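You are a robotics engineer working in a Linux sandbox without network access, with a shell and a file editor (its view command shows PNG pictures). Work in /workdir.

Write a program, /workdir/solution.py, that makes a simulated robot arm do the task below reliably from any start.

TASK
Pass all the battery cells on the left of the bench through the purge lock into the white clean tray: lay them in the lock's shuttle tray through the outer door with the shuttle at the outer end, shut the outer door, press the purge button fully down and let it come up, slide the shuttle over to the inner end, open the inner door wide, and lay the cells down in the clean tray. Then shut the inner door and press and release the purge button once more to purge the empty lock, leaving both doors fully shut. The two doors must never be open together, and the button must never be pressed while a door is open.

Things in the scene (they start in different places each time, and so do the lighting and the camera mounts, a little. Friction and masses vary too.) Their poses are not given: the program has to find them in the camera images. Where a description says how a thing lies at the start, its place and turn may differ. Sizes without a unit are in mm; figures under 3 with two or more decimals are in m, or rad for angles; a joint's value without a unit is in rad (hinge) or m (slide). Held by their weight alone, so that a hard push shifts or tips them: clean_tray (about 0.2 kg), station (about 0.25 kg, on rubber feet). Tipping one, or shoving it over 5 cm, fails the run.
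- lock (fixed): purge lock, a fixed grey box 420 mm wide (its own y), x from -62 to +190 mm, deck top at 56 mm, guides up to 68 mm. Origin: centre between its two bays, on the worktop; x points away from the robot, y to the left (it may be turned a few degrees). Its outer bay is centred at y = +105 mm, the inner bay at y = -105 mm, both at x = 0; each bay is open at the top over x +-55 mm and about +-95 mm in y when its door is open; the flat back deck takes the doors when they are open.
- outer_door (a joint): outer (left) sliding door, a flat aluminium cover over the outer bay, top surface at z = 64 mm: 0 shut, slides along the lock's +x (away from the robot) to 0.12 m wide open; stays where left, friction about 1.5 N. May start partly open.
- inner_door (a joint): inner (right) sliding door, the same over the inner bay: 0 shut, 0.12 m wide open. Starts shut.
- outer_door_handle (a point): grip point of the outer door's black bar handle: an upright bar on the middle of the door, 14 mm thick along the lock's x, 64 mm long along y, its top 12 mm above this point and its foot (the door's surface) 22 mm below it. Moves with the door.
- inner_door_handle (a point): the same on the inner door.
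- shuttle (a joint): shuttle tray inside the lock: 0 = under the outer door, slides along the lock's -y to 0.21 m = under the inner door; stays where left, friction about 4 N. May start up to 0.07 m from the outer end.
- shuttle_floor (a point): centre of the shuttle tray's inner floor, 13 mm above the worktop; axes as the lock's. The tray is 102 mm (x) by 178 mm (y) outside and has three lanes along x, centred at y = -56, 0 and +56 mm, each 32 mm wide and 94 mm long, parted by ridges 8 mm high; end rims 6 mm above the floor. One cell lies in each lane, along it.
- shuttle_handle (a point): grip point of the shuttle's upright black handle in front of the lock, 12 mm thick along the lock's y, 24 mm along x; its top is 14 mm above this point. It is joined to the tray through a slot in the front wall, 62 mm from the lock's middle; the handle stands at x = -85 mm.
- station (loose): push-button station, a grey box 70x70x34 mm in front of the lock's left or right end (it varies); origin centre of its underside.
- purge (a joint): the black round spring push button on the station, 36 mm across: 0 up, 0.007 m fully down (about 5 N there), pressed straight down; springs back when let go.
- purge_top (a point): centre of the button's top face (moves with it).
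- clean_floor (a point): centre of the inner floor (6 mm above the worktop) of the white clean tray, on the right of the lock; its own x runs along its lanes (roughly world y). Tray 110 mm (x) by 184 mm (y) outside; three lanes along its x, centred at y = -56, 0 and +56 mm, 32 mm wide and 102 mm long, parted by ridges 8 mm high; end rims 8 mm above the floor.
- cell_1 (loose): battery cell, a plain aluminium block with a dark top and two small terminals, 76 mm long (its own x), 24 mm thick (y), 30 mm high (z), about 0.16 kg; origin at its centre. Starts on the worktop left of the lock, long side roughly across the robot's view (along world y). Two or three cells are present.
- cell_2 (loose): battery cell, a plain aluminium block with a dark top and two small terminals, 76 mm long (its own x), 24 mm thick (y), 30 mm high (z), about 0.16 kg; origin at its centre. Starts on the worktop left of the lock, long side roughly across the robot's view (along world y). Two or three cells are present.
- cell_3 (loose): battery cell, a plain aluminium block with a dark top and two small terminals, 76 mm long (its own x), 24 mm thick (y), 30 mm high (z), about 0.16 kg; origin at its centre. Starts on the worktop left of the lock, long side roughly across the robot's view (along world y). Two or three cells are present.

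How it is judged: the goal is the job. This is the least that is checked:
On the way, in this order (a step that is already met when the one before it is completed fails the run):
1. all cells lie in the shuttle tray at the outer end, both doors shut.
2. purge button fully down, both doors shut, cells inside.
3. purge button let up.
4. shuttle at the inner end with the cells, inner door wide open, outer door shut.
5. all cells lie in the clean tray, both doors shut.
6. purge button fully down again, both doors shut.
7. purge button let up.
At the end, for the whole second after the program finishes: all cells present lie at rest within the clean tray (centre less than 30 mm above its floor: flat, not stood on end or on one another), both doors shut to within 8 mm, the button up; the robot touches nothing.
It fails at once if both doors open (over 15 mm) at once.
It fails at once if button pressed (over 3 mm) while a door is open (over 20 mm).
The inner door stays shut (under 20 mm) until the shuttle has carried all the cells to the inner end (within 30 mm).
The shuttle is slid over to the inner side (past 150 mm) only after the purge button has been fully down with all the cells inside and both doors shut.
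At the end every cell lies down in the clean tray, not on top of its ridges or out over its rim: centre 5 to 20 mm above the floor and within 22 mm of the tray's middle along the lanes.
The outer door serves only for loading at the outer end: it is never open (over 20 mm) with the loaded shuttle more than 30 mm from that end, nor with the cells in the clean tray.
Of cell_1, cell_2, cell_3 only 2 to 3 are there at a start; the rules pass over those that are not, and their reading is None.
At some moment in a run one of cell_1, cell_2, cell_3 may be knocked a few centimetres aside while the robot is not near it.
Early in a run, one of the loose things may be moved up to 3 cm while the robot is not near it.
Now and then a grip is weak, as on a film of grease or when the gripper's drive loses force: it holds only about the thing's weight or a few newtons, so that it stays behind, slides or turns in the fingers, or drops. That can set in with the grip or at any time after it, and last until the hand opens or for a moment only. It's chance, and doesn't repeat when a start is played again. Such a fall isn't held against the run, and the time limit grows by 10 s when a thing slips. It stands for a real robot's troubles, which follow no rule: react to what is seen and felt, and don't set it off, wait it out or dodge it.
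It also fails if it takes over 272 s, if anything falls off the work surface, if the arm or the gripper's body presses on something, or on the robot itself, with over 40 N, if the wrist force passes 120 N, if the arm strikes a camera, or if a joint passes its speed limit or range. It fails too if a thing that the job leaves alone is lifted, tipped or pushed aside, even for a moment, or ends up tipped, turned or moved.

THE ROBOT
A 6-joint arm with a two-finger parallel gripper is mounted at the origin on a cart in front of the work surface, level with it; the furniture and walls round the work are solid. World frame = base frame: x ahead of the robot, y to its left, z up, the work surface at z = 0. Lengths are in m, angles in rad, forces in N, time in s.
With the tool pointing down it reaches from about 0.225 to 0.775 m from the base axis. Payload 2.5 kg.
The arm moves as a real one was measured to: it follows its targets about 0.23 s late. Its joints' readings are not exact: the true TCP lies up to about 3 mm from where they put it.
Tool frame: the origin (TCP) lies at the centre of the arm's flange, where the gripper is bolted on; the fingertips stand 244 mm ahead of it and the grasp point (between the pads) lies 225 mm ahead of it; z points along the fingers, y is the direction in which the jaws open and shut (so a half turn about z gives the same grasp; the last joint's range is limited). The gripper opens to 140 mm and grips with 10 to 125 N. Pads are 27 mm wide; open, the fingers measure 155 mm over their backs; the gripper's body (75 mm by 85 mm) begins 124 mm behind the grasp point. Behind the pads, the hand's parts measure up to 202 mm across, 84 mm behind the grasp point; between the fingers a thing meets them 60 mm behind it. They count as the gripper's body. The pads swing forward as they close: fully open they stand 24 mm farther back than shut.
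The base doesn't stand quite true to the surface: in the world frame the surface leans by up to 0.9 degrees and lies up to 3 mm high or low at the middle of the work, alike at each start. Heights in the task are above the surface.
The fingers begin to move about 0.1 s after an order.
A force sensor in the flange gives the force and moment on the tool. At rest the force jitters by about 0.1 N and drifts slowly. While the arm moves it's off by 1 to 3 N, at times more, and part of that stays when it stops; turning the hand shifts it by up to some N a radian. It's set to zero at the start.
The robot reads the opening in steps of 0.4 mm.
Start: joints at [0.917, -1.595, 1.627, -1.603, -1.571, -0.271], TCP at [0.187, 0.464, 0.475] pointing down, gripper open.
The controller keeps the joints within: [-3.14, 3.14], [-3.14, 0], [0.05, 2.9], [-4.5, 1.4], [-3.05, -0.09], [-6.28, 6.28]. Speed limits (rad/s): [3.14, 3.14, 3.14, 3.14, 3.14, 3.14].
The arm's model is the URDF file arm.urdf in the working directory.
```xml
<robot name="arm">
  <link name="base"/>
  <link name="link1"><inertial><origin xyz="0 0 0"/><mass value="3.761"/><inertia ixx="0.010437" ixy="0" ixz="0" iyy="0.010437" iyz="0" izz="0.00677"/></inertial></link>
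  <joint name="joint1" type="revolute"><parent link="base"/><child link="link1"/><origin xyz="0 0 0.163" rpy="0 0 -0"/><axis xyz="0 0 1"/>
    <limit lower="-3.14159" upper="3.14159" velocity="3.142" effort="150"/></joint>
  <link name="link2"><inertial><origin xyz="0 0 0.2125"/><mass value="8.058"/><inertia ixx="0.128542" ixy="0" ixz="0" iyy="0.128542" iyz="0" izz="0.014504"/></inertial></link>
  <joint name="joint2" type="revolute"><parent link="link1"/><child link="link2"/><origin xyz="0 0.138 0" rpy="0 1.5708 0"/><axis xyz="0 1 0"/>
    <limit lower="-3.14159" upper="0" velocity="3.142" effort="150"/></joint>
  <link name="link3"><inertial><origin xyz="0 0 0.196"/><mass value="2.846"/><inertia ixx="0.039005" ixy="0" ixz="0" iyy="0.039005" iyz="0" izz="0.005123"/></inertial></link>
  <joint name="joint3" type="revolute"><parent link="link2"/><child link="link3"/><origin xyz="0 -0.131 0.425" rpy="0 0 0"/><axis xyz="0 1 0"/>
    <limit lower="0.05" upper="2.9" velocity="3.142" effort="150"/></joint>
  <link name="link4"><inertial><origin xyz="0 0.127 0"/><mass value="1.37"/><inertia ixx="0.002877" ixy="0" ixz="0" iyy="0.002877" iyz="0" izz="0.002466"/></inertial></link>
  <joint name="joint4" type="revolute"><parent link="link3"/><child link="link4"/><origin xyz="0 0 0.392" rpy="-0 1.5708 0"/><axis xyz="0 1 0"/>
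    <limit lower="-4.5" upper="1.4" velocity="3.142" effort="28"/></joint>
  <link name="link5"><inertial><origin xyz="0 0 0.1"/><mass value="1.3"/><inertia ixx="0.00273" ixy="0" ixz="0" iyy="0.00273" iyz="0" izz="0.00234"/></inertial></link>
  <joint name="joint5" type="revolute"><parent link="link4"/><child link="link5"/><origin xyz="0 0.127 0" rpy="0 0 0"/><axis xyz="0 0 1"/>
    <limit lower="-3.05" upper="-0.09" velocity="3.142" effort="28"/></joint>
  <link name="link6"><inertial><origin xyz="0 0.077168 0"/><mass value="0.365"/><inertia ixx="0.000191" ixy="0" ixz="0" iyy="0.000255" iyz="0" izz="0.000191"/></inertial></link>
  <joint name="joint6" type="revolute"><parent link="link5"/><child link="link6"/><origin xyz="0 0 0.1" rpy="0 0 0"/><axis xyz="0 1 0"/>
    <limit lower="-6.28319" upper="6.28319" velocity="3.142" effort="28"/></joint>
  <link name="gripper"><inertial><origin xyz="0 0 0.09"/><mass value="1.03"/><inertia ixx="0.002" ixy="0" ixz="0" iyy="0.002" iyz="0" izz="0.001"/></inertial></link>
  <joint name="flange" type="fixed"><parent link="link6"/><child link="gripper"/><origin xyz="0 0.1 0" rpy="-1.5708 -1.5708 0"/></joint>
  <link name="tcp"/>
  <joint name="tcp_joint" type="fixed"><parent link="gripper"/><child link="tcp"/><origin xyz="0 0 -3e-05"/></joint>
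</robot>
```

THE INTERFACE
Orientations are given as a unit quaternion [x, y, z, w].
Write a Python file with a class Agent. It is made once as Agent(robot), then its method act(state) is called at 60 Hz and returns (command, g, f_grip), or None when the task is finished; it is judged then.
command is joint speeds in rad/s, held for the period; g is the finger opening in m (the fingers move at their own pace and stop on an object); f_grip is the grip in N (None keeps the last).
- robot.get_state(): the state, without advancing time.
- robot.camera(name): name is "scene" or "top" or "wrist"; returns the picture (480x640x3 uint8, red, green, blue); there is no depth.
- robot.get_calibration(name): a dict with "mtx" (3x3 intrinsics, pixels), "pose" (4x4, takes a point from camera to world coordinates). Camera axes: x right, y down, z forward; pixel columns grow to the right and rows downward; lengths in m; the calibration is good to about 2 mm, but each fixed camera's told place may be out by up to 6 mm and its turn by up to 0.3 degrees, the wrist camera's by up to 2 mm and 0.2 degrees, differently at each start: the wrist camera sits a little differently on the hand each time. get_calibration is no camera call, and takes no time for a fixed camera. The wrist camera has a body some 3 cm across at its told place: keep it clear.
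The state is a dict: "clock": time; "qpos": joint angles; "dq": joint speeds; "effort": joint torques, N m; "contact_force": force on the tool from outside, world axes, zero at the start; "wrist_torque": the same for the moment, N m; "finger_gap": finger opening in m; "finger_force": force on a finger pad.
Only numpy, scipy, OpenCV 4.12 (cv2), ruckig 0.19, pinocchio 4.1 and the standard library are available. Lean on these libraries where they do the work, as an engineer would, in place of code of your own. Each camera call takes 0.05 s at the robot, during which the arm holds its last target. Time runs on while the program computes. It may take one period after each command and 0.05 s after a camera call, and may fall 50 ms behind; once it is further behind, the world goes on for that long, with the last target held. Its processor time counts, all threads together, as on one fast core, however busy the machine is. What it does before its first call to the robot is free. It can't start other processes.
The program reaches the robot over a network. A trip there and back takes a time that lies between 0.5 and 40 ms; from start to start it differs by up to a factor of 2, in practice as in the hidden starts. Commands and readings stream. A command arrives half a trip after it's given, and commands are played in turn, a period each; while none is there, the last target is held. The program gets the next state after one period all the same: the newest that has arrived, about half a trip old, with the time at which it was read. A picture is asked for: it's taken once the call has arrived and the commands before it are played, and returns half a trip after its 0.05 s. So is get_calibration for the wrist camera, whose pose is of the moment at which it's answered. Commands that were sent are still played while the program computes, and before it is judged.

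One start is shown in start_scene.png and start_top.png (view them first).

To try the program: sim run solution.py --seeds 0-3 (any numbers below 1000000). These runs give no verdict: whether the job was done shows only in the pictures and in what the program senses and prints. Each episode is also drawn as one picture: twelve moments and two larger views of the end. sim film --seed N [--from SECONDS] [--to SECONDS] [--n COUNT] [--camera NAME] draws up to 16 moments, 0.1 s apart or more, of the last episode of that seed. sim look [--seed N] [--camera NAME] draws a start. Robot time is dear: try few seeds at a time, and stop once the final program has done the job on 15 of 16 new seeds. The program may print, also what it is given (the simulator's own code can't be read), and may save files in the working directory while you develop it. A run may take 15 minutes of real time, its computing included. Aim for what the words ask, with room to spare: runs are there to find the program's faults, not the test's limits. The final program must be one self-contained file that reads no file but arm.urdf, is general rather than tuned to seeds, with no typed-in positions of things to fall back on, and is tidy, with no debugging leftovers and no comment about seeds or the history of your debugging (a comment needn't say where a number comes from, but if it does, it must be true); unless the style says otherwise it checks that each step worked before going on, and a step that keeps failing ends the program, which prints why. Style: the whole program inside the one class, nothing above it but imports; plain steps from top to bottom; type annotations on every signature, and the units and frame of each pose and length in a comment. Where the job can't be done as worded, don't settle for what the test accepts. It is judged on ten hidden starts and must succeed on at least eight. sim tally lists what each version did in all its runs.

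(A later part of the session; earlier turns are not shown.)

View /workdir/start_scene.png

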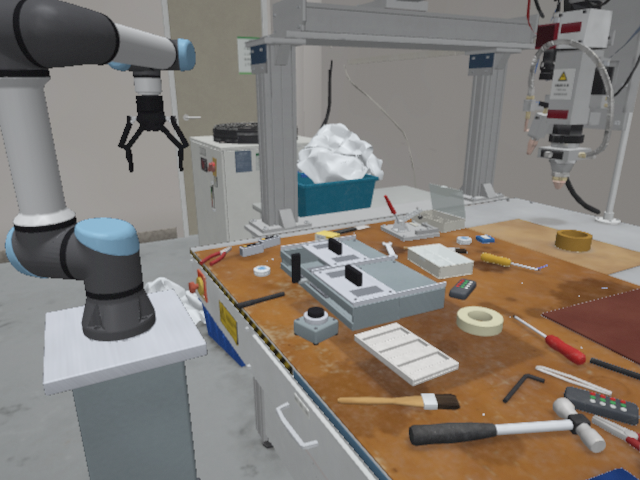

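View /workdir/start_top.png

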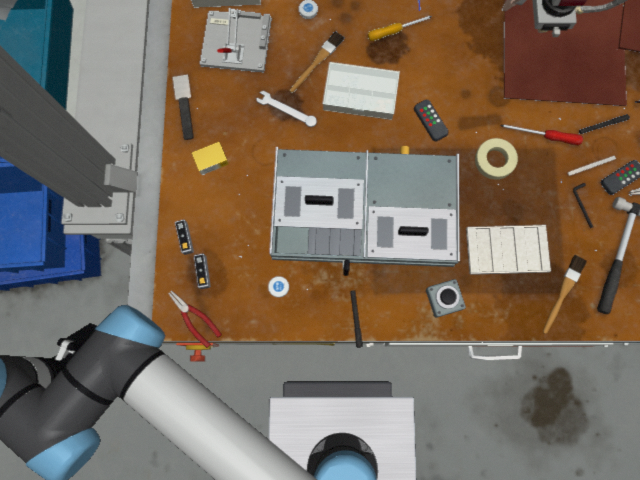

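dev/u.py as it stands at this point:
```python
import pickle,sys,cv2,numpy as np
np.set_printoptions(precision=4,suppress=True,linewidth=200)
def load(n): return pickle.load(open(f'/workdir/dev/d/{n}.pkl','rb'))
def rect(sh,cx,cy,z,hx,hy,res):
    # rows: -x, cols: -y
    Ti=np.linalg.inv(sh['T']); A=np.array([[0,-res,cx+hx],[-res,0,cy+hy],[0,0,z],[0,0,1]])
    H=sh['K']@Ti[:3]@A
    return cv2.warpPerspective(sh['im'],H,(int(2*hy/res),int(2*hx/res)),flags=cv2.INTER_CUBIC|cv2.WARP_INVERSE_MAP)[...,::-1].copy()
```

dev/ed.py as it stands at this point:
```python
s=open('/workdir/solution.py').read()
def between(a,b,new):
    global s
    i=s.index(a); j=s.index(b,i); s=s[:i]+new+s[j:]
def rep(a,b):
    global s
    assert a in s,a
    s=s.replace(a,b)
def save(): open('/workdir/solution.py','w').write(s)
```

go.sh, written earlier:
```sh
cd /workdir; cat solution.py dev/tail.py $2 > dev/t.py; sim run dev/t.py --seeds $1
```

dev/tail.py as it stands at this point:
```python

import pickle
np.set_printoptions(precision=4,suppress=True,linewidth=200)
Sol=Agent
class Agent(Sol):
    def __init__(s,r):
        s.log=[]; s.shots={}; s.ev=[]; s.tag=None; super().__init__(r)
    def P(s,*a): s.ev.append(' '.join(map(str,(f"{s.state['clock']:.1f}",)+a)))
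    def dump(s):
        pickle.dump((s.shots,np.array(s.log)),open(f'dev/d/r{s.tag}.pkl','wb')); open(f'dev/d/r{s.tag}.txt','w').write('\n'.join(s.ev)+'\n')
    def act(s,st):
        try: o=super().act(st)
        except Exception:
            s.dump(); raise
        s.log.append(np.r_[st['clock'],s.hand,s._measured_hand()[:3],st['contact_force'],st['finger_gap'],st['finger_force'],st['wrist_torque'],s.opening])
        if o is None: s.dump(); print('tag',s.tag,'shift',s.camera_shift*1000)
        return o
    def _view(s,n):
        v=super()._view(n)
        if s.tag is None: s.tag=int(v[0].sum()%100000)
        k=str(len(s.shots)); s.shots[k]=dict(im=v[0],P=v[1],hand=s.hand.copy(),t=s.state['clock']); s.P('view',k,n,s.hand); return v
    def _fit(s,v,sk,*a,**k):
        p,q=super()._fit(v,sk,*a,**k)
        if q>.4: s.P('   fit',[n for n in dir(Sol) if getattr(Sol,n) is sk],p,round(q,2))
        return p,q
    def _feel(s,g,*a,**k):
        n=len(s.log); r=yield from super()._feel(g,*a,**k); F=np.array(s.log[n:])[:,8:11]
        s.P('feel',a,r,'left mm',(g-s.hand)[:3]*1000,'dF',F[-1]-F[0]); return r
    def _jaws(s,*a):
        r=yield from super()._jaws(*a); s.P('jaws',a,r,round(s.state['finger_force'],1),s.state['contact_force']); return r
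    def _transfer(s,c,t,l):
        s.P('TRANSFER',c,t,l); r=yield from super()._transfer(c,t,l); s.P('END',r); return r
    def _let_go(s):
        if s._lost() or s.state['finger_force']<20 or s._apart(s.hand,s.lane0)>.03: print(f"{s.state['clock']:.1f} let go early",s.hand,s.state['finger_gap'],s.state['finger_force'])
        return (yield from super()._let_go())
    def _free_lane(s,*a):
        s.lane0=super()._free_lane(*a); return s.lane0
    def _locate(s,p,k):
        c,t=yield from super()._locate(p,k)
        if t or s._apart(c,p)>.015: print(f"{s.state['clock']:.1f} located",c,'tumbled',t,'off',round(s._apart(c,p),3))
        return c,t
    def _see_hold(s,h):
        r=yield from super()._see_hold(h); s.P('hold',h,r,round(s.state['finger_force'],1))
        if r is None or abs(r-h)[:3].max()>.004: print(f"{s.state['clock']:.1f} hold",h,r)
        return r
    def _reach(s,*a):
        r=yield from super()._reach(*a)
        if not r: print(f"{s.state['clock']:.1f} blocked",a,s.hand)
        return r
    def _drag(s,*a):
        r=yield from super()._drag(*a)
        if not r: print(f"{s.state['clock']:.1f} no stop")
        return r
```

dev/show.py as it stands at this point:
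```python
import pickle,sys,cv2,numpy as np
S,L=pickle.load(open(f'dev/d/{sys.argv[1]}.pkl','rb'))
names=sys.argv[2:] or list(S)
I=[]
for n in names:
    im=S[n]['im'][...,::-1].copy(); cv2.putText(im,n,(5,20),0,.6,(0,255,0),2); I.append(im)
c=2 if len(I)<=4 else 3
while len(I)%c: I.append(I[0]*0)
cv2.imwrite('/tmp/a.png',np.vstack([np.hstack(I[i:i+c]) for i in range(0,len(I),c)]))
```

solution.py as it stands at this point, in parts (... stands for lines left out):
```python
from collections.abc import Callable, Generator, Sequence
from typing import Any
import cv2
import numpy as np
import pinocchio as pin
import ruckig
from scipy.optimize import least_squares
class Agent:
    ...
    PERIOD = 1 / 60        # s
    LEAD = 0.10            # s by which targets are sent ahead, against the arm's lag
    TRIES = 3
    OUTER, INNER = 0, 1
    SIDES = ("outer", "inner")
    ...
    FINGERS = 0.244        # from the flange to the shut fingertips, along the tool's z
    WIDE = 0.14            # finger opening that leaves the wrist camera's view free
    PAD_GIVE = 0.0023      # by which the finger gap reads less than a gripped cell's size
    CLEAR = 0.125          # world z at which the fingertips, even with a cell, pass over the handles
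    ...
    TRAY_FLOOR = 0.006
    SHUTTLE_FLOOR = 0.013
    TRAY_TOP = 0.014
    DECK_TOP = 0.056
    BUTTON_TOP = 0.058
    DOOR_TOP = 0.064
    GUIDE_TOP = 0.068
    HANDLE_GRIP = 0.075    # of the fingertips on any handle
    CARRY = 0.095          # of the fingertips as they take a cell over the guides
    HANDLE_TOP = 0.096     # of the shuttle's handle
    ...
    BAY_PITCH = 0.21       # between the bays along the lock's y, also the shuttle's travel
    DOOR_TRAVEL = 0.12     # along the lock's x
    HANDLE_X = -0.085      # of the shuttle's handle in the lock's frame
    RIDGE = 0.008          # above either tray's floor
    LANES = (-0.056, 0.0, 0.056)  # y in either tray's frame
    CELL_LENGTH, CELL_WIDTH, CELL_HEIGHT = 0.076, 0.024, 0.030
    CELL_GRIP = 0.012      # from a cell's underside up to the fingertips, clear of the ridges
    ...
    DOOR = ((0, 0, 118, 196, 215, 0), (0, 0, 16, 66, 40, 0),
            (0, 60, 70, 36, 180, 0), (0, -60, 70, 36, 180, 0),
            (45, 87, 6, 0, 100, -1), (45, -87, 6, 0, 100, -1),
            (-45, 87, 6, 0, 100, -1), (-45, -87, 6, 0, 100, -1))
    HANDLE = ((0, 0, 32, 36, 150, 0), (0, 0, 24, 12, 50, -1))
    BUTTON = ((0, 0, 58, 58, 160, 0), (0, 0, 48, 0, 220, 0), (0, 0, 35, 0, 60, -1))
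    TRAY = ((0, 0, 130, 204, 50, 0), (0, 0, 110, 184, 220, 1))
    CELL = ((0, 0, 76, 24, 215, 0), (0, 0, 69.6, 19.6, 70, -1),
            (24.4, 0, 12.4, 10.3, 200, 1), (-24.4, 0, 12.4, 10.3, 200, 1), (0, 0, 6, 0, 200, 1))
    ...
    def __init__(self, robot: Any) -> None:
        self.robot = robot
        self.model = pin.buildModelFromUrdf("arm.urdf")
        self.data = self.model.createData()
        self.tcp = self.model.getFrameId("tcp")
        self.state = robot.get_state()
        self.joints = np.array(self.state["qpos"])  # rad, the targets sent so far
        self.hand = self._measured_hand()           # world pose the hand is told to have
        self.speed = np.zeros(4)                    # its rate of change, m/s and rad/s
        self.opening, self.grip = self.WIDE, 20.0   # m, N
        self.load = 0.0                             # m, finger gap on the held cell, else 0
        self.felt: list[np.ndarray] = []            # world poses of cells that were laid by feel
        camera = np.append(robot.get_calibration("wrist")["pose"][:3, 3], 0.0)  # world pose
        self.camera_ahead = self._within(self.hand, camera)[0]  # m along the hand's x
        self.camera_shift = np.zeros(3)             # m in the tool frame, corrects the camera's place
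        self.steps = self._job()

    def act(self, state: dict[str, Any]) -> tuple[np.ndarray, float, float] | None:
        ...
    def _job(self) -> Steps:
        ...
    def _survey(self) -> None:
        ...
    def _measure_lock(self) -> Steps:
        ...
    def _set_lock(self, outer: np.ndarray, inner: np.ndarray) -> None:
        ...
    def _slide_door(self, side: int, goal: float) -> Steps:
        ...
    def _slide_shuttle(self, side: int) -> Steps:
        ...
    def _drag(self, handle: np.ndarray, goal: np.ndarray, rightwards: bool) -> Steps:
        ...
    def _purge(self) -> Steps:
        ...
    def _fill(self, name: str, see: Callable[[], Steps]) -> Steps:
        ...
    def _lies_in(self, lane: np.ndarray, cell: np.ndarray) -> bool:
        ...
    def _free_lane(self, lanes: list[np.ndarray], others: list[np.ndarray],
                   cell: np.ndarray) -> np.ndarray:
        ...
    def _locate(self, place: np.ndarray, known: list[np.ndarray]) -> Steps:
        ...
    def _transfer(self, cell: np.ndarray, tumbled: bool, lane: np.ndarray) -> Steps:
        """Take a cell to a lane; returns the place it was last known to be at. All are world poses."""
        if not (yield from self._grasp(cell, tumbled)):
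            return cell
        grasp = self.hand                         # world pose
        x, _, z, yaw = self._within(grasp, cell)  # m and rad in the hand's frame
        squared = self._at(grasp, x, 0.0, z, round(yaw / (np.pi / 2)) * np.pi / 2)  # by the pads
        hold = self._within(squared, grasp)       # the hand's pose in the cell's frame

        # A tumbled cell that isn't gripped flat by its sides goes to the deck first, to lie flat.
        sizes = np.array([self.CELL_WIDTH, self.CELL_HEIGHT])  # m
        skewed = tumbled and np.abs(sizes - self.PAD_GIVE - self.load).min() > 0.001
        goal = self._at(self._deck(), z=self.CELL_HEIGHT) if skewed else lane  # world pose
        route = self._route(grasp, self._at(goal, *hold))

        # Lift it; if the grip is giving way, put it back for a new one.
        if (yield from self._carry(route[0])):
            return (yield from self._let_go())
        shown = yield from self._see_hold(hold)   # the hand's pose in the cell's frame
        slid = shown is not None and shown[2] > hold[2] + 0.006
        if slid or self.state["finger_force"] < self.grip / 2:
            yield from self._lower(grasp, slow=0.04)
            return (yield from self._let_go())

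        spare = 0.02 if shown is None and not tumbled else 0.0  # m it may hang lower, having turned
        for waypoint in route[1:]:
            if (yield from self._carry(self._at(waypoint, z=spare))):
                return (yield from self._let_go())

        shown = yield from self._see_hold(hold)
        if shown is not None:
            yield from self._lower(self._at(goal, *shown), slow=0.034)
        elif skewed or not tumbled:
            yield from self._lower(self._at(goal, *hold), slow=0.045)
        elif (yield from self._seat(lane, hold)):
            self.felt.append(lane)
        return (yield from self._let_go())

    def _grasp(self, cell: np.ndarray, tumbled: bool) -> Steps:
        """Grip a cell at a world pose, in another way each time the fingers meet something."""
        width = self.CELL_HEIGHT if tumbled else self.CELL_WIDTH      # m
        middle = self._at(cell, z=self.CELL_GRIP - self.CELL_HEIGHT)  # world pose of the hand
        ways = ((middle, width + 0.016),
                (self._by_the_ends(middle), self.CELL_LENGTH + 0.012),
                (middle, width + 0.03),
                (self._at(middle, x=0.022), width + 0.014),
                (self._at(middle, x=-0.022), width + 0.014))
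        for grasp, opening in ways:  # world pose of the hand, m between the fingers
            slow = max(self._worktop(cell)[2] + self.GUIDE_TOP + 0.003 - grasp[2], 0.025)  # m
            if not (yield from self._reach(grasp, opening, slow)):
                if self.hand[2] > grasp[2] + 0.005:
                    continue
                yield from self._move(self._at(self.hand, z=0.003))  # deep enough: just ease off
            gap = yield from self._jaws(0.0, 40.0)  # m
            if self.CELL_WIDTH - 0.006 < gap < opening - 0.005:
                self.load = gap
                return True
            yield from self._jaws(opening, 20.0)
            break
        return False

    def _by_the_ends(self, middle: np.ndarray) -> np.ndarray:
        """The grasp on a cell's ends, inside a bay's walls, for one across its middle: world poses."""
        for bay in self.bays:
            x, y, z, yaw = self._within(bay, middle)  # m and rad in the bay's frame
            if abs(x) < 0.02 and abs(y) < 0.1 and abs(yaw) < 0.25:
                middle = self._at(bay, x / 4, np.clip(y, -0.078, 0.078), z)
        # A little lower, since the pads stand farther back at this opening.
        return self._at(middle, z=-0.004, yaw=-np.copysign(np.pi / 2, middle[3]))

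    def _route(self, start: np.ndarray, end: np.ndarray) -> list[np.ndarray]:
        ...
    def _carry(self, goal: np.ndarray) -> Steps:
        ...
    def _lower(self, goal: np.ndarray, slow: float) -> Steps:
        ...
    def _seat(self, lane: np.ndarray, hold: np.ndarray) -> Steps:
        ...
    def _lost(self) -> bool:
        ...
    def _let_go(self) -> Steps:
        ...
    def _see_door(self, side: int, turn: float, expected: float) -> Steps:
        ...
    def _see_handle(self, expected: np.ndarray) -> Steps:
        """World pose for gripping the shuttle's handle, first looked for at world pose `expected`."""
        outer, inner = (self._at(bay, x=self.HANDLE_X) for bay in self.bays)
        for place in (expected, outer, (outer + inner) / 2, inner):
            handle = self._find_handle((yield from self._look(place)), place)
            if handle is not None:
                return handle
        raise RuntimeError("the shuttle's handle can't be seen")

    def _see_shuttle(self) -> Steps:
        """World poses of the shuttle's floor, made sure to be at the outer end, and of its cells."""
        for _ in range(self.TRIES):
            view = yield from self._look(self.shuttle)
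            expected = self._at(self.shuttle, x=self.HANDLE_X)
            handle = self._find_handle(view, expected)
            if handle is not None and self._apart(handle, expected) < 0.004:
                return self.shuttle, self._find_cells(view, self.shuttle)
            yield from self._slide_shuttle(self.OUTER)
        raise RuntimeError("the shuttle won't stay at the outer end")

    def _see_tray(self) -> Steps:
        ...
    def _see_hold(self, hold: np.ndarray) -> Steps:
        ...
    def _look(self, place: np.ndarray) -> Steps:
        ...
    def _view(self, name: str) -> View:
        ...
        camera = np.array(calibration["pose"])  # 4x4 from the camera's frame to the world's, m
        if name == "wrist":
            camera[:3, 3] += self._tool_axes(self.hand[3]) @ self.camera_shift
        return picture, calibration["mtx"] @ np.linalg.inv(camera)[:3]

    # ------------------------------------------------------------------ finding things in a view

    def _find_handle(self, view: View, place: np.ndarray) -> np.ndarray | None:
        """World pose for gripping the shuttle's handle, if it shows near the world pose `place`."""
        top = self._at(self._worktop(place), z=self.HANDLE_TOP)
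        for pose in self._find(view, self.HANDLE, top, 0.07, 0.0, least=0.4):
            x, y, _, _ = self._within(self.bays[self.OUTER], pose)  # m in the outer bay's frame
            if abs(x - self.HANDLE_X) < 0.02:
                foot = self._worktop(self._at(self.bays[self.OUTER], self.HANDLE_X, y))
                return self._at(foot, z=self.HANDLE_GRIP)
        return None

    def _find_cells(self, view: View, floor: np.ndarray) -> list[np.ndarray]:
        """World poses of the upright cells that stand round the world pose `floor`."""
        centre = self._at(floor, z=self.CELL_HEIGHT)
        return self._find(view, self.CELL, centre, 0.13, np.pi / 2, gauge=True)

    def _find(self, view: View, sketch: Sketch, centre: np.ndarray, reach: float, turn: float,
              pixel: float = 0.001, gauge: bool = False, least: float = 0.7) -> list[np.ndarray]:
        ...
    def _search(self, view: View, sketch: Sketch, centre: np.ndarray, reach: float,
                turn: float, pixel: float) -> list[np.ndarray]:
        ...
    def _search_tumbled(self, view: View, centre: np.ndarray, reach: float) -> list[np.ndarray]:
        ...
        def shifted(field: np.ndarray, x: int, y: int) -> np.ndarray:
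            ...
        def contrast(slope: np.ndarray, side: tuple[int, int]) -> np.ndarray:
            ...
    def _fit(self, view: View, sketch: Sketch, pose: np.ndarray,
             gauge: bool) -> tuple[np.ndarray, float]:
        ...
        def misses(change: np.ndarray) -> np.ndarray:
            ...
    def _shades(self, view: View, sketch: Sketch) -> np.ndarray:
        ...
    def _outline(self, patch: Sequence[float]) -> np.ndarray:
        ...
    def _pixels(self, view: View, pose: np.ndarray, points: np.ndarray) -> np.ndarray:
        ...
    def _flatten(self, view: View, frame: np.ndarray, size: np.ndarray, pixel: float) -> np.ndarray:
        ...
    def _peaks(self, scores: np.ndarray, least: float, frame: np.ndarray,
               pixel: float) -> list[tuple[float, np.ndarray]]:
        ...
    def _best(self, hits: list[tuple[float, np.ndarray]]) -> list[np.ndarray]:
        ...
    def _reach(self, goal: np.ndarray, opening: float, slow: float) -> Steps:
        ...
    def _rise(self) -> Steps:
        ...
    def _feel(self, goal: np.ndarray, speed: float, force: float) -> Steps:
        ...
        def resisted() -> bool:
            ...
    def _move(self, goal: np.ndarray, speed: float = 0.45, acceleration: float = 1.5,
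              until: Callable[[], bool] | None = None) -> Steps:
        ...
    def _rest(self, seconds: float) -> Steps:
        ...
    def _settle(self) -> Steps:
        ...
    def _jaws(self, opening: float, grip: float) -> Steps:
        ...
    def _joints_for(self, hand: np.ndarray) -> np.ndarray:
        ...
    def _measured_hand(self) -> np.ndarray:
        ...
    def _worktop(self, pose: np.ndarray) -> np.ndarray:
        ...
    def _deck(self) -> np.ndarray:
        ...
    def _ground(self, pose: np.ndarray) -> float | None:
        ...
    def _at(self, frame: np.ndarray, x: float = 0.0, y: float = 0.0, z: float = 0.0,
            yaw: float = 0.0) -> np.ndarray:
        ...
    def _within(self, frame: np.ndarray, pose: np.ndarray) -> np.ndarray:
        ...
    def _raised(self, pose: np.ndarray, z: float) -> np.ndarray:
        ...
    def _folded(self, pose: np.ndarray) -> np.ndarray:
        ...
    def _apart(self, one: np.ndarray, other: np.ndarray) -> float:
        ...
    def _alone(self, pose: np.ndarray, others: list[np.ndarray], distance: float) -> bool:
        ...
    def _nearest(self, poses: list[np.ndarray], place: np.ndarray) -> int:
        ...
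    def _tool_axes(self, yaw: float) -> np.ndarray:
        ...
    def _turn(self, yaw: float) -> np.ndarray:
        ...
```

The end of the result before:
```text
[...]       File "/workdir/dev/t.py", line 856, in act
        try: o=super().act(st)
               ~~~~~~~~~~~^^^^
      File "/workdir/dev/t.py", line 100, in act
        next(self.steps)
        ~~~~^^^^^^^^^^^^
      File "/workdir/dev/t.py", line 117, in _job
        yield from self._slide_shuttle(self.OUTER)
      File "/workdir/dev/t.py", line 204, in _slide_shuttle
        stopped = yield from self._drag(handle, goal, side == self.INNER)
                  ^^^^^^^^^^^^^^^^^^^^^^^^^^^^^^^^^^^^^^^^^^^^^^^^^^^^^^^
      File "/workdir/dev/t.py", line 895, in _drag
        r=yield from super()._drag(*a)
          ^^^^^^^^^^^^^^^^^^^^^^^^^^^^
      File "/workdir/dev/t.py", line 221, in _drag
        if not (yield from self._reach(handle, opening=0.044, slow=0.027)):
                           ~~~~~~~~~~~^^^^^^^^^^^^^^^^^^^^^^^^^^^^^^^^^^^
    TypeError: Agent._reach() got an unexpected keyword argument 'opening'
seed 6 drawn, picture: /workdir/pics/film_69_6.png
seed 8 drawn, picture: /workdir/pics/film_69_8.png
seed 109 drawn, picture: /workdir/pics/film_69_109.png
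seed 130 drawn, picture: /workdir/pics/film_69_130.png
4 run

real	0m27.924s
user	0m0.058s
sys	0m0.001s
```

```bash
cd /workdir; sed -i 's/def _reach(s,\*a):/def _reach(s,*a,**k):/; s/super()._reach(\*a)/super()._reach(*a,**k)/; s/s.P(.feel.,a,r/s.P("feel",tuple(k.values()),r/' dev/tail.py; rm dev/d/r*; time sh dev/go.sh 6,8,130,109 dev/x2.py
```

```text
seed 6: ran (73.55 s, 9.19 s of it while the program computed)
  peaks (forces smoothed over 0.04 s; joint_speed as a share of its limit): {'wrist_N': 15.52, 'joint_speed': 0.59}
  printed:
    drop at -0.006 half 0
    35.3 let go early [ 0.5442 -0.0049  0.094  -0.0164] 0.01197 0.0
    43.8 located [ 0.5304  0.0133  0.05   -0.0109] tumbled True off 0.023
    56.5 located [ 0.5162 -0.0106  0.042  -0.0109] tumbled True off 0.028
    Stopped at 71.6 s: no cell can be found near x = 0.516 m, y = -0.011 m
    tag 63254 shift [-0.3982  0.513   0.    ]
seed 8: ran (170.59 s, 5.11 s of it while the program computed)
  peaks (forces smoothed over 0.04 s; joint_speed as a share of its limit): {'wrist_N': 22.33, 'joint_speed': 0.61}
  printed:
    42.7 located [ 0.5751  0.447   0.0242 -0.0292] tumbled False off 0.091
    drop at 0.093 half 0
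    48.7 hold [ 0.     0.    -0.018  0.   ] [ 0.0006 -0.001  -0.0138 -0.0003]
    50.8 let go early [ 0.5476  0.1489  0.0923 -0.0271] 0.013965 0.0
    55.6 located [ 0.5408  0.145   0.0483 -0.3542] tumbled True off 0.008
    60.6 hold [ 0.     0.    -0.018  0.   ] None
    61.9 hold [ 0.     0.    -0.018  0.   ] None
    drop at -0.441 half 1
    114.0 let go early [ 0.517  -0.3848  0.0945 -0.1109] 0.009975 0.0
    118.5 located [ 0.5163 -0.4151  0.0382 -0.0924] tumbled True off 0.03
    124.0 hold [ 0.     0.    -0.018  0.   ] None
    125.4 hold [ 0.     0.    -0.018  0.   ] None
    134.9 located [ 0.537  -0.1055  0.0424 -0.0269] tumbled True off 0.004
    140.2 hold [ 0.     0.    -0.018  0.   ] None
    142.7 hold [ 0.     0.    -0.018  0.   ] None
    Done at 169.0 s: 2 cells lie in the clean tray
    tag 10090 shift [-0.1825  1.211   0.    ]
seed 130: stopped at 272.01 s: out of time (272.01 s, 5.91 s of it while the program computed)
  peaks (forces smoothed over 0.04 s; joint_speed as a share of its limit): {'wrist_N': 39.0, 'joint_speed': 0.74}
  printed:
    drop at 0.046 half 0
    51.3 hold [ 0.     0.    -0.018  0.   ] None
    51.9 let go early [ 0.5449  0.0861  0.0923 -0.0038] 0.0 0.0
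    55.7 located [ 0.5359  0.0582  0.0482 -0.0693] tumbled True off 0.029
    59.3 blocked (array([ 0.5359,  0.0582,  0.0302, -0.0693]), 0.046, np.float64(0.0381943066980939)) [ 0.5359  0.0582  0.038  -0.0692]
    64.4 blocked (array([0.5425, 0.0581, 0.0262, 1.567 ]), 0.088, np.float64(0.0421943066980939)) [0.5426 0.0581 0.0334 1.567 ]
    69.4 blocked (array([ 0.5359,  0.0582,  0.0302, -0.0693]), 0.06, np.float64(0.0381943066980939)) [ 0.536   0.0582  0.0367 -0.0693]
    73.4 blocked (array([ 0.5579,  0.0566,  0.0302, -0.0693]), 0.044, np.float64(0.0381943066980939)) [ 0.5579  0.0566  0.038  -0.0693]
    77.6 blocked (array([ 0.514 ,  0.0597,  0.0302, -0.0693]), 0.044, np.float64(0.0381943066980939)) [ 0.5141  0.0596  0.0381 -0.0693]
    81.2 located [ 0.5339  0.0562  0.0482 -0.0038] tumbled True off 0.003
    84.8 blocked (array([ 0.5339,  0.0562,  0.0302, -0.0038]), 0.046, np.float64(0.038208321622274166)) [ 0.534   0.0562  0.0381 -0.0038]
    91.3 hold [-0.      0.     -0.022   1.5708] None
    93.3 hold [-0.      0.     -0.022   1.5708] None
    95.3 let go early [ 0.6668 -0.1266  0.0624  1.567 ] 0.073815 42.81367063522339
    100.8 located [ 0.6668 -0.1226  0.0847 -0.0038] tumbled True off 0.004
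    105.0 hold [ 0.     0.    -0.018  0.   ] None
    107.4 hold [ 0.     0.    -0.018  0.   ] None
    drop at -0.303 half 1
    158.2 let go early [ 0.5184 -0.2672  0.0938 -0.0398] 0.009975 0.0
    161.6 located [ 0.5337 -0.244   0.0287  0.0121] tumbled False off 0.028
    164.8 blocked (array([ 0.5337, -0.244 ,  0.0107,  0.0121]), 0.04, np.float64(0.05990227313351416)) [ 0.5338 -0.244   0.0533  0.012 ]
    169.5 blocked (array([ 0.5337, -0.244 ,  0.0067, -1.5587]), 0.088, np.float64(0.06390227313351415)) [ 0.5339 -0.2444  0.0461 -1.559 ]
    175.1 blocked (array([ 0.5337, -0.244 ,  0.0107,  0.0121]), 0.054, np.float64(0.05990227313351416)) [ 0.5338 -0.2441  0.0169  0.0121]
    178.6 blocked (array([ 0.5557, -0.2438,  0.0107,  0.0121]), 0.038, np.float64(0.05990227313351416)) [ 0.5558 -0.2438  0.0533  0.0121]
    182.1 blocked (array([ 0.5117, -0.2443,  0.0107,  0.0121]), 0.038, np.float64(0.05990227313351416)) [ 0.5118 -0.2443  0.0537  0.0121]
    188.5 blocked (array([ 0.534 , -0.2441,  0.011 ,  0.0133]), 0.04, np.float64(0.05951047911135964)) [ 0.534  -0.2441  0.0532  0.0133]
    193.1 blocked (array([ 0.534 , -0.2441,  0.007 , -1.5575]), 0.088, np.float64(0.06351047911135964)) [ 0.5342 -0.2445  0.0461 -1.5578]
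    198.8 blocked (array([ 0.534 , -0.2441,  0.011 ,  0.0133]), 0.054, np.float64(0.05951047911135964)) [ 0.5341 -0.2441  0.0169  0.0132]
    202.2 blocked (array([ 0.556 , -0.2438,  0.011 ,  0.0133]), 0.038, np.float64(0.05951047911135964)) [ 0.5561 -0.2438  0.0532  0.0132]
    205.7 blocked (array([ 0.512 , -0.2444,  0.011 ,  0.0133]), 0.038, np.float64(0.05951047911135964)) [ 0.5121 -0.2444  0.0537  0.0132]
    212.1 blocked (array([ 0.534 , -0.2441,  0.0106,  0.0137]), 0.04, np.float64(0.05997333018352109)) [ 0.5341 -0.2441  0.0533  0.0136]
    216.8 blocked (array([ 0.534 , -0.2441,  0.0066, -1.5571]), 0.088, np.float64(0.0639733301835211)) [ 0.5342 -0.2445  0.0461 -1.5574]
    222.4 blocked (array([ 0.534 , -0.2441,  0.0106,  0.0137]), 0.054, np.float64(0.05997333018352109)) [ 0.5341 -0.2441  0.0169  0.0137]
    225.9 blocked (array([ 0.556 , -0.2438,  0.0106,  0.0137]), 0.038, np.float64(0.05997333018352109)) [ 0.5561 -0.2438  0.0533  0.0137]
    229.4 blocked (array([ 0.512 , -0.2444,  0.0106,  0.0137]), 0.038, np.float64(0.05997333018352109)) [ 0.5121 -0.2444  0.0537  0.0137]
    235.8 blocked (array([ 0.5341, -0.2441,  0.0106,  0.0137]), 0.04, np.float64(0.05997233746828233)) [ 0.5341 -0.2441  0.0532  0.0138]
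    240.4 blocked (array([ 0.5341, -0.2441,  0.0066, -1.5571]), 0.088, np.float64(0.06397233746828233)) [ 0.5343 -0.2445  0.0461 -1.5574]
    246.1 blocked (array([ 0.5341, -0.2441,  0.0106,  0.0137]), 0.054, np.float64(0.05997233746828233)) [ 0.5341 -0.2441  0.0168  0.0137]
    249.6 blocked (array([ 0.5561, -0.2438,  0.0106,  0.0137]), 0.038, np.float64(0.05997233746828233)) [ 0.5561 -0.2438  0.0533  0.0137]
    253.1 blocked (array([ 0.5121, -0.2444,  0.0106,  0.0137]), 0.038, np.float64(0.05997233746828233)) [ 0.5121 -0.2444  0.0537  0.0136]
    259.4 blocked (array([ 0.534 , -0.2441,  0.0108,  0.0134]), 0.04, np.float64(0.05972968208113275)) [ 0.5341 -0.2441  0.0532  0.0134]
    264.0 blocked (array([ 0.534 , -0.2441,  0.0068, -1.5574]), 0.088, np.float64(0.06372968208113275)) [ 0.5342 -0.2445  0.046  -1.5576]
    269.7 blocked (array([ 0.534 , -0.2441,  0.0108,  0.0134]), 0.054, np.float64(0.05972968208113275)) [ 0.5341 -0.2441  0.0168  0.0134]
seed 109: ran (185.97 s, 5.81 s of it while the program computed)
  peaks (forces smoothed over 0.04 s; joint_speed as a share of its limit): {'wrist_N': 24.59, 'joint_speed': 0.6}
  printed:
    drop at 0.004 half 0
    34.9 let go early [0.5053 0.0715 0.0928 0.0732] 0.009975 0.0
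    39.2 located [0.5079 0.0627 0.0407 0.0728] tumbled True off 0.009
    44.5 hold [ 0.     0.    -0.018  0.   ] None
    46.4 hold [ 0.     0.    -0.018  0.   ] None
    48.5 let go early [ 0.6389 -0.084   0.0664  0.0728] 0.030723 37.820784742640114
    52.5 located [ 0.5959  0.3653  0.0238 -0.4793] tumbled False off 0.036
    69.9 located [ 0.6378 -0.0831  0.0852  0.0728] tumbled True off 0.001
    74.1 hold [ 0.     0.    -0.018  0.   ] None
    76.5 hold [ 0.     0.    -0.018  0.   ] None
    drop at -0.323 half 1
    128.1 let go early [ 0.505  -0.2576  0.0942  0.0792] 0.009975 0.0
    133.1 located [ 0.5121 -0.2865  0.0449 -0.3199] tumbled True off 0.03
    138.3 hold [ 0.     0.    -0.018  0.   ] None
    139.8 hold [ 0.     0.    -0.018  0.   ] None
    150.8 located [ 0.5133 -0.0374  0.0422  0.0728] tumbled True off 0.004
    156.1 hold [ 0.     0.    -0.018  0.   ] None
    158.6 hold [ 0.     0.    -0.018  0.   ] None
    Done at 184.4 s: 2 cells lie in the clean tray
    tag 13677 shift [-1.5307 -1.4038  0.    ]
seed 6 drawn, picture: /workdir/pics/film_73_6.png
seed 8 drawn, picture: /workdir/pics/film_73_8.png
seed 109 drawn, picture: /workdir/pics/film_73_109.png
seed 130 drawn, picture: /workdir/pics/film_73_130.png
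4 run

real	9m31.908s
user	0m0.045s
sys	0m0.022s
```

```bash
cd /workdir; awk '$1>35' dev/d/r63254.txt | cut -c1-120; python - <<'E'
import sys; sys.path.insert(0,'dev')
from u import *
S,L=load('r63254'); K=[k for k in S if S[k]['t']>35]
I=[]
for k in K[:12]:
    im=cv2.resize(S[k]['im'][30:270,160:480,::-1],(480,360),interpolation=cv2.INTER_CUBIC); cv2.putText(im,f"{k} {S[k]['t']:.1f}",(5,20),0,.6,(0,255,0),2); I.append(im)
while len(I)%4: I.append(I[0]*0)
cv2.imwrite('/tmp/a.png',np.vstack([np.hstack(I[i:i+4]) for i in range(0,len(I),4)]))
E
sim film --seed 130 --from 158 --to 176 --n 12 --camera wrist
```

View /tmp/a.png

```text
35.7 jaws (0.035945, 20.0) 0.03591 0.0 [ 2.649  -4.4682 -0.3094]
35.7 END [ 0.5442 -0.0049  0.094  -0.0164]
37.2 view 10 wrist [ 0.4756  0.0457  0.14   -0.0109]
37.2    fit ['HANDLE'] [0.473  0.0457 0.095  0.0421] 0.6
37.2    fit ['HANDLE'] [ 0.4558  0.0125  0.095  -0.0227] 0.85
37.2    fit ['HANDLE'] [0.3977 0.0136 0.095  0.0199] 0.55
37.2    fit ['HANDLE'] [ 0.4475  0.0976  0.095  -0.0997] 0.5
37.2    fit ['CELL'] [ 0.4393  0.045   0.0017 -0.0694] 0.46
38.5 view 11 wrist [ 0.4755 -0.0041  0.14   -0.0109]
38.5    fit ['CELL'] [ -2.462    2.5638 -14.7238   2.5891] 0.43
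40.3 view 12 wrist [ 0.4747 -0.0741  0.14   -0.0109]
42.1 view 13 wrist [ 0.3755 -0.003   0.14   -0.0109]
43.8 view 14 wrist [ 0.4617  0.014   0.14   -0.0109]
43.8 TRANSFER [ 0.5304  0.0133  0.05   -0.0109] True [ 0.5449  0.1009  0.042  -0.0109]
45.4 feel (0.15, 10.0) False left mm [0. 0. 0.] dF [-0.4654 -0.1804 -0.8611]
47.1 feel (0.028, 5.0) False left mm [0. 0. 0.] dF [0.5051 0.5073 1.8654]
47.8 jaws (0.0, 40.0) 0.0 0.0 [ 2.7011 -4.2738  0.3509]
48.2 jaws (0.046, 20.0) 0.045885 0.0 [ 2.4045 -4.2843  0.5525]
48.2 END [ 0.5304  0.0133  0.05   -0.0109]
49.9 view 15 wrist [ 0.4756  0.0457  0.14   -0.0109]
49.9    fit ['HANDLE'] [0.473  0.0457 0.095  0.0428] 0.6
49.9    fit ['HANDLE'] [ 0.4558  0.0125  0.095  -0.0267] 0.85
49.9    fit ['HANDLE'] [ 0.4236  0.013   0.095  -0.0203] 0.75
49.9    fit ['HANDLE'] [ 0.4474  0.0977  0.095  -0.1044] 0.5
49.9    fit ['CELL'] [ 0.4414  0.0452  0.0138 -0.0655] 0.46
51.0 view 16 wrist [ 0.4617  0.014   0.14   -0.0109]
52.9 view 17 wrist [ 0.4609 -0.056   0.14   -0.0109]
54.8 view 18 wrist [ 0.3617  0.0151  0.14   -0.0109]
56.5 view 19 wrist [ 0.4474 -0.0098  0.14   -0.0109]
56.5 TRANSFER [ 0.5162 -0.0106  0.042  -0.0109] True [ 0.5449  0.1009  0.042  -0.0109]
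58.1 feel (0.15, 10.0) False left mm [0. 0. 0.] dF [-0.7948 -0.9596 -0.3499]
60.1 feel (0.028, 5.0) False left mm [0. 0. 0.] dF [-0.2801  0.4081  1.2043]
60.8 jaws (0.0, 40.0) 0.0 0.0 [ 2.3934 -3.8035  0.323 ]
61.2 jaws (0.046, 20.0) 0.045885 0.0 [ 2.5638 -4.0046  0.0663]
61.2 END [ 0.5162 -0.0106  0.042  -0.0109]
62.9 view 20 wrist [ 0.4756  0.0457  0.14   -0.0109]
62.9    fit ['HANDLE'] [0.4737 0.0451 0.095  0.0406] 0.7
62.9    fit ['HANDLE'] [ 0.4558  0.0125  0.095  -0.023 ] 0.85
62.9    fit ['HANDLE'] [ 0.4068  0.0132  0.095  -0.0123] 0.7
62.9    fit ['HANDLE'] [ 0.4476  0.0976  0.095  -0.1037] 0.55
62.9    fit ['CELL'] [ 0.4412  0.0452  0.0126 -0.0658] 0.46
64.2 view 21 wrist [ 0.4474 -0.0098  0.14   -0.0109]
66.0 view 22 wrist [ 0.4467 -0.0798  0.14   -0.0109]
67.8 view 23 wrist [ 0.3474 -0.0087  0.14   -0.0109]
69.8 view 24 wrist [ 0.5474 -0.0109  0.14   -0.0109]
71.6 view 25 wrist [ 0.4482  0.0602  0.14   -0.0109]
picture: /workdir/pics/part_0_130.png
```

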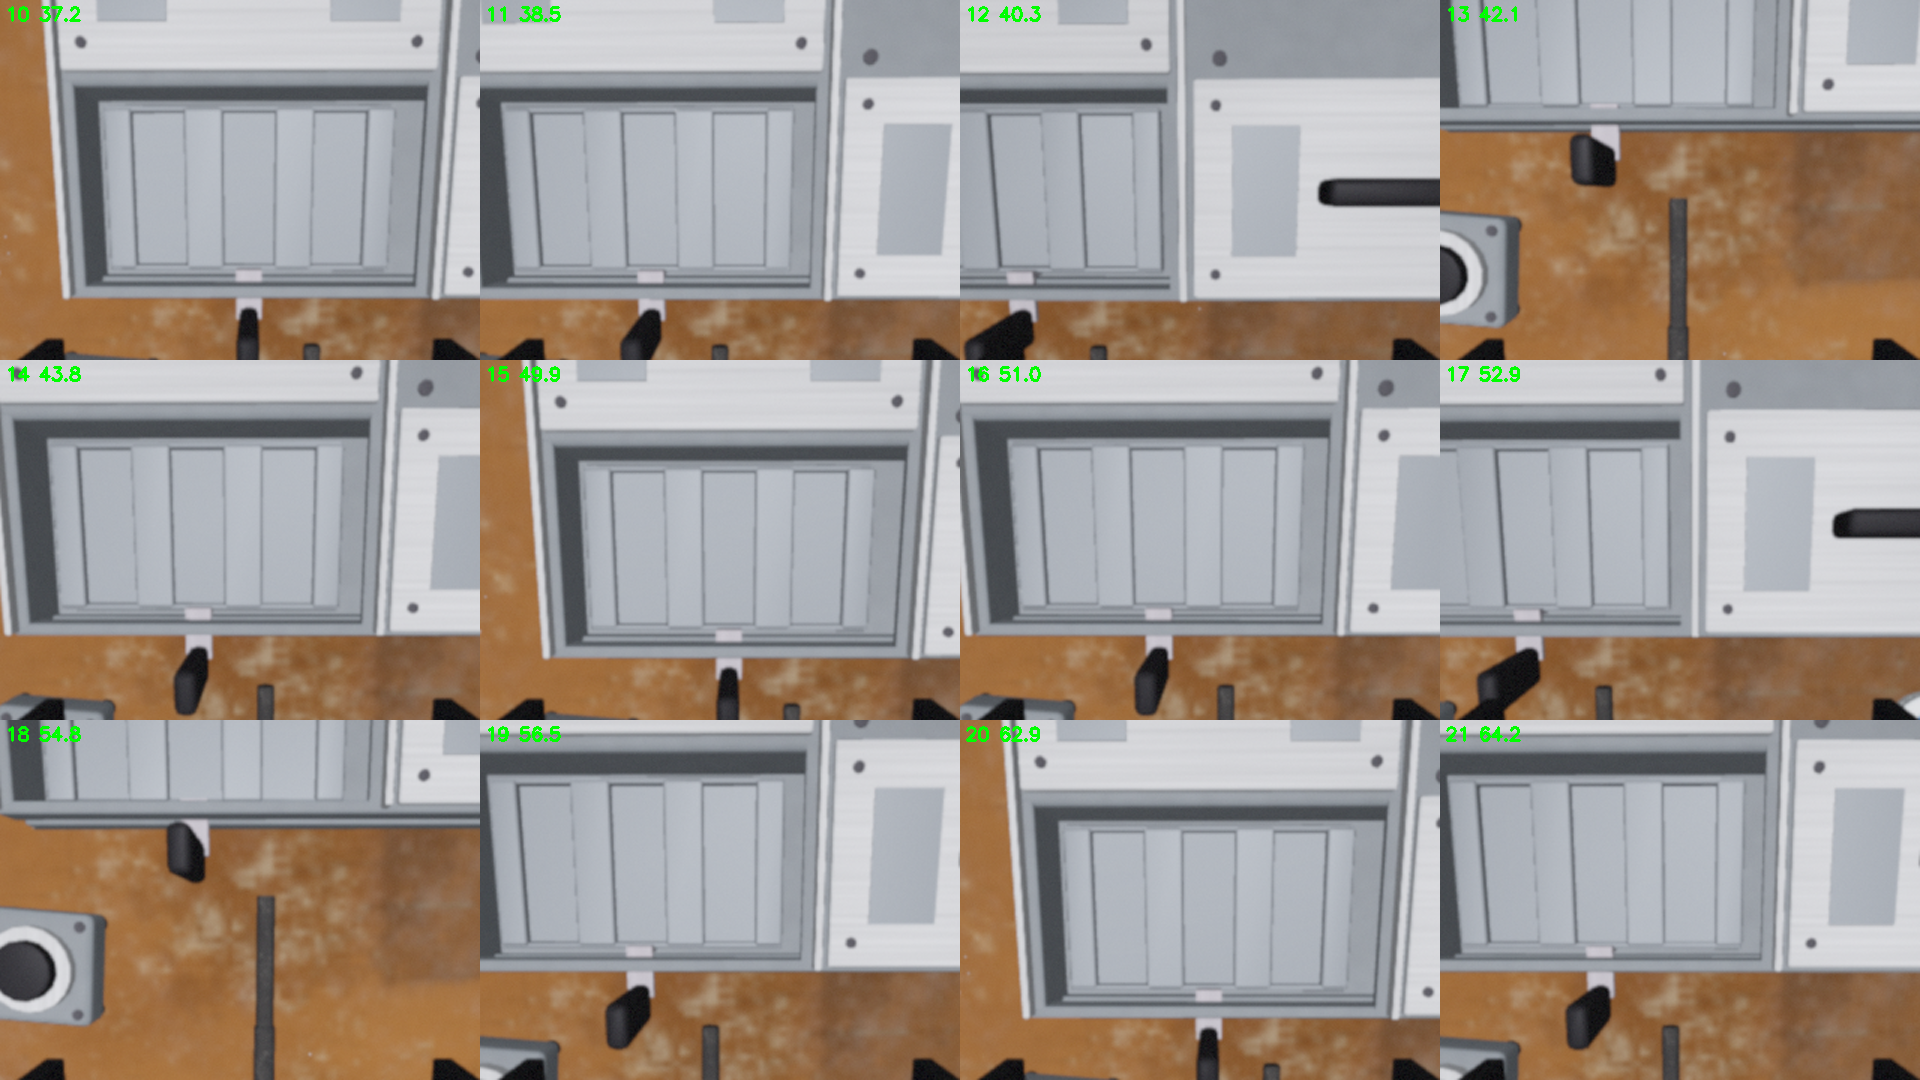

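View /workdir/pics/part_0_130.png

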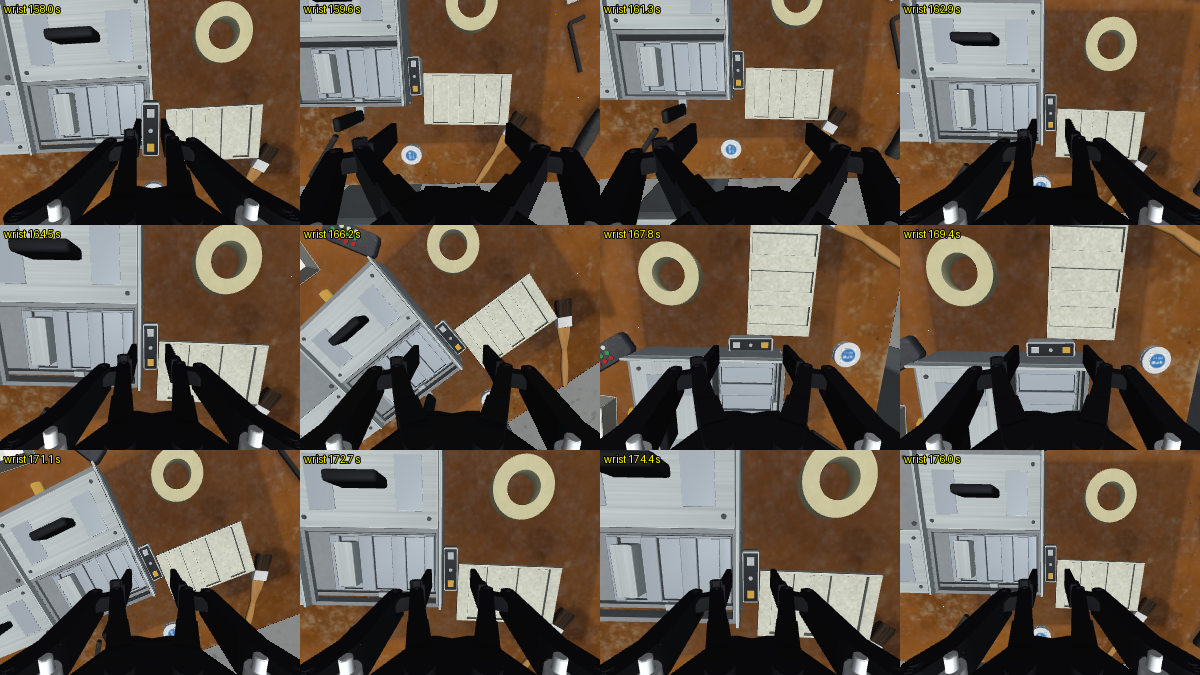

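```bash
cd /workdir; python - <<'E'
import sys; sys.path.insert(0,'dev')
from ed import *
between('        ways = ((middle, width + 0.016),','    def _by_the_ends','''        ends = self._by_the_ends(middle)                              # world pose of the hand
        ways = ((middle, width, 0.016), (ends, self.CELL_LENGTH, 0.012),
                (self._at(ends, x=0.008), self.CELL_LENGTH, 0.012),
                (self._at(ends, x=-0.008), self.CELL_LENGTH, 0.012), (middle, width, 0.026),
                (self._at(middle, x=0.022), width, 0.014), (self._at(middle, x=-0.022), width, 0.014))
        for grasp, size, play in ways:  # world pose of the hand, m to be gripped, m more to open
            slow = max(self._worktop(cell)[2] + self.GUIDE_TOP + 0.003 - grasp[2], 0.025)  # m
            if not (yield from self._reach(grasp, size + play, slow)):
                if self.hand[2] > grasp[2] + 0.007:
                    continue
                yield from self._move(self._at(self.hand, z=0.002))  # deep enough: just ease off
            gap = yield from self._jaws(0.0, 40.0)  # m
            if size - 0.012 < gap < size + 0.007:
                self.load = gap
                return True
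            yield from self._jaws(size + play, 20.0)
            return False

        self.hemmed_in += 1
        if self.hemmed_in > 1:
            raise RuntimeError(f"the fingers find no room round the cell at x = {cell[0]:.3f} m, "
                               f"y = {cell[1]:.3f} m")
        return False

''')
rep('''        self.felt: list''','''        self.hemmed_in = 0                          # times that no grasp on a cell had room
        self.felt: list''')
rep('''        spare = 0.02 if shown is None and not tumbled else 0.0  # m it may hang lower, having turned
''','''        # Carry it higher by as much as it hangs lower than it should, or may do if it has turned.
        spare = max(0.0, (hold if shown is None else shown)[2] + self.CELL_HEIGHT - self.CELL_GRIP)  # m
        if shown is None and not tumbled:
            spare += 0.02
''')
rep('''            handle = self._find_handle((yield from self._look(place)), place)
            if handle is not None:
                return handle
''','''            handles = self._find_handles((yield from self._look(place)), place)
            if handles:
                return handles[0]
''')
rep('''            handle = self._find_handle(view, expected)
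            if handle is not None and self._apart(handle, expected) < 0.004:
''','''            if not self._alone(expected, self._find_handles(view, expected), 0.004):
''')
between('    def _find_handle(','    def _find_cells','''    def _find_handles(self, view: View, place: np.ndarray) -> list[np.ndarray]:
        """World poses for gripping what looks like the shuttle's handle near world pose `place`."""
        top, grasps = self._at(self._worktop(place), z=self.HANDLE_TOP), []
        for pose in self._find(view, self.HANDLE, top, 0.07, 0.0, least=0.4):
            x, y, _, _ = self._within(self.bays[self.OUTER], pose)  # m in the outer bay's frame
            if abs(x - self.HANDLE_X) < 0.02:
                foot = self._worktop(self._at(self.bays[self.OUTER], self.HANDLE_X, y))
                grasps.append(self._at(foot, z=self.HANDLE_GRIP))
        return grasps

''')
save()
E
cat > dev/x3.py <<'E'
Dev=Agent
class Agent(Dev):
    # forced drop just outside the lock's right wall, and a forced failure of the first door drag
    def __init__(s,r):
        s.t0=None; s.t1=None; super().__init__(r)
    def act(s,st):
        o=super().act(st)
        if o is None or not hasattr(s,'bays'): return o
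        y=s._within(s.bays[0],s._measured_hand())[1]
        if s.t0 is None and s.load and s.hand[2]>.08 and y<-.285: s.t0=st['clock']
        if s.t0 and st['clock']<s.t0+.2: return o[0],.028,o[2]
        if s.t1 is None and not s.load and s.opening==0 and s.hand[3]>1 and s.speed[0]>.1: s.t1=st['clock']
        if s.t1 and st['clock']<s.t1+2.5 and s.opening==0: return o[0],.14,o[2]
        return o
E
rm dev/d/r*; (sh dev/go.sh 130 dev/x3.py > /tmp/o1.txt; cat solution.py dev/tail.py > dev/t.py; sim run dev/t.py --seeds 200-203 >> /tmp/o1.txt); cat /tmp/o1.txt
```

```text
seed 130: ran (215.77 s, 5.96 s of it while the program computed)
  peaks (forces smoothed over 0.04 s; joint_speed as a share of its limit): {'wrist_N': 36.57, 'joint_speed': 0.74}
  printed:
    23.2 no stop
    109.4 let go early [ 0.5127 -0.2685  0.094  -0.0004] 0.009975 0.0
    112.7 located [ 0.5254 -0.2414  0.031  -0.002 ] tumbled False off 0.03
    115.9 blocked (array([ 0.5254, -0.2414,  0.013 , -0.002 ]), 0.04, np.float64(0.057564924497719175)) [ 0.5255 -0.2414  0.0533 -0.0021]
    120.0 blocked (array([ 0.5254, -0.2414,  0.009 ,  1.5688]), 0.088, np.float64(0.06156492449771917)) [ 0.5255 -0.2414  0.0585  1.5687]
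    123.1 blocked (array([ 0.5255, -0.2334,  0.009 ,  1.5688]), 0.088, np.float64(0.06156492449771917)) [ 0.5255 -0.2334  0.0589  1.5689]
    129.4 hold [ 0.     -0.008  -0.022   1.5708] None
    131.1 hold [ 0.     -0.008  -0.022   1.5708] None
    142.6 located [ 0.4819 -0.4033  0.0363 -0.0037] tumbled True off 0.008
    148.3 hold [ 0.     0.    -0.018  0.   ] None
    152.0 hold [ 0.     0.    -0.018  0.   ] None
    155.4 let go early [ 0.6698  0.0834  0.064  -0.0037] 0.030723 37.74841178252245
    176.2 located [ 0.6708  0.0844  0.0833 -0.0037] tumbled True off 0.001
    180.5 hold [ 0.     0.    -0.018  0.   ] None
    186.0 hold [ 0.     0.    -0.018  0.   ] None
    Done at 214.1 s: 2 cells lie in the clean tray
    tag 63224 shift [-0.0181 -0.7998  0.    ]
seed 130 drawn, picture: /workdir/pics/film_74_130.png
1 run
seed 200: ran (150.77 s, 3.27 s of it while the program computed)
  peaks (forces smoothed over 0.04 s; joint_speed as a share of its limit): {'wrist_N': 22.82, 'joint_speed': 0.72}
  printed:
    26.9 located [ 0.5052  0.2759  0.0243 -0.0908] tumbled False off 0.025
    30.8 blocked (array([ 0.5052,  0.2759,  0.0063, -0.0908]), 0.04, np.float64(0.05944609253733697)) [ 0.5052  0.2759  0.0302 -0.0908]
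    Done at 149.2 s: 2 cells lie in the clean tray
    tag 95007 shift [-1.2849  1.8384  0.    ]
seed 201: ran (178.28 s, 4.3 s of it while the program computed)
  peaks (forces smoothed over 0.04 s; joint_speed as a share of its limit): {'wrist_N': 33.99, 'joint_speed': 0.61}
  printed:
    42.1 located [0.4728 0.2131 0.0244 0.1397] tumbled False off 0.041
    45.4 blocked (array([0.4728, 0.2131, 0.0064, 0.1397]), 0.04, np.float64(0.06057079778230824)) [0.4728 0.2131 0.0506 0.1398]
    Done at 176.8 s: 3 cells lie in the clean tray
    tag 90428 shift [-0.579   0.8247  0.    ]
seed 202: ran (152.37 s, 3.96 s of it while the program computed)
  peaks (forces smoothed over 0.04 s; joint_speed as a share of its limit): {'wrist_N': 21.14, 'joint_speed': 0.61}
  printed:
    99.7 let go early [ 0.5579 -0.1314  0.0477  0.0071] 0.008379 0.0
    Done at 150.7 s: 2 cells lie in the clean tray
    tag 67815 shift [0.6745 1.6256 0.    ]
seed 203: ran (174.42 s, 4.5 s of it while the program computed)
  peaks (forces smoothed over 0.04 s; joint_speed as a share of its limit): {'wrist_N': 22.93, 'joint_speed': 0.75}
  printed:
    42.1 located [ 0.4299  0.277   0.0229 -0.4608] tumbled False off 0.041
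    Done at 172.8 s: 3 cells lie in the clean tray
    tag 58184 shift [-0.5991  0.7086  0.    ]
seed 200 drawn, picture: /workdir/pics/film_78_200.png
seed 201 drawn, picture: /workdir/pics/film_78_201.png
seed 202 drawn, picture: /workdir/pics/film_78_202.png
seed 203 drawn, picture: /workdir/pics/film_78_203.png
4 run
```

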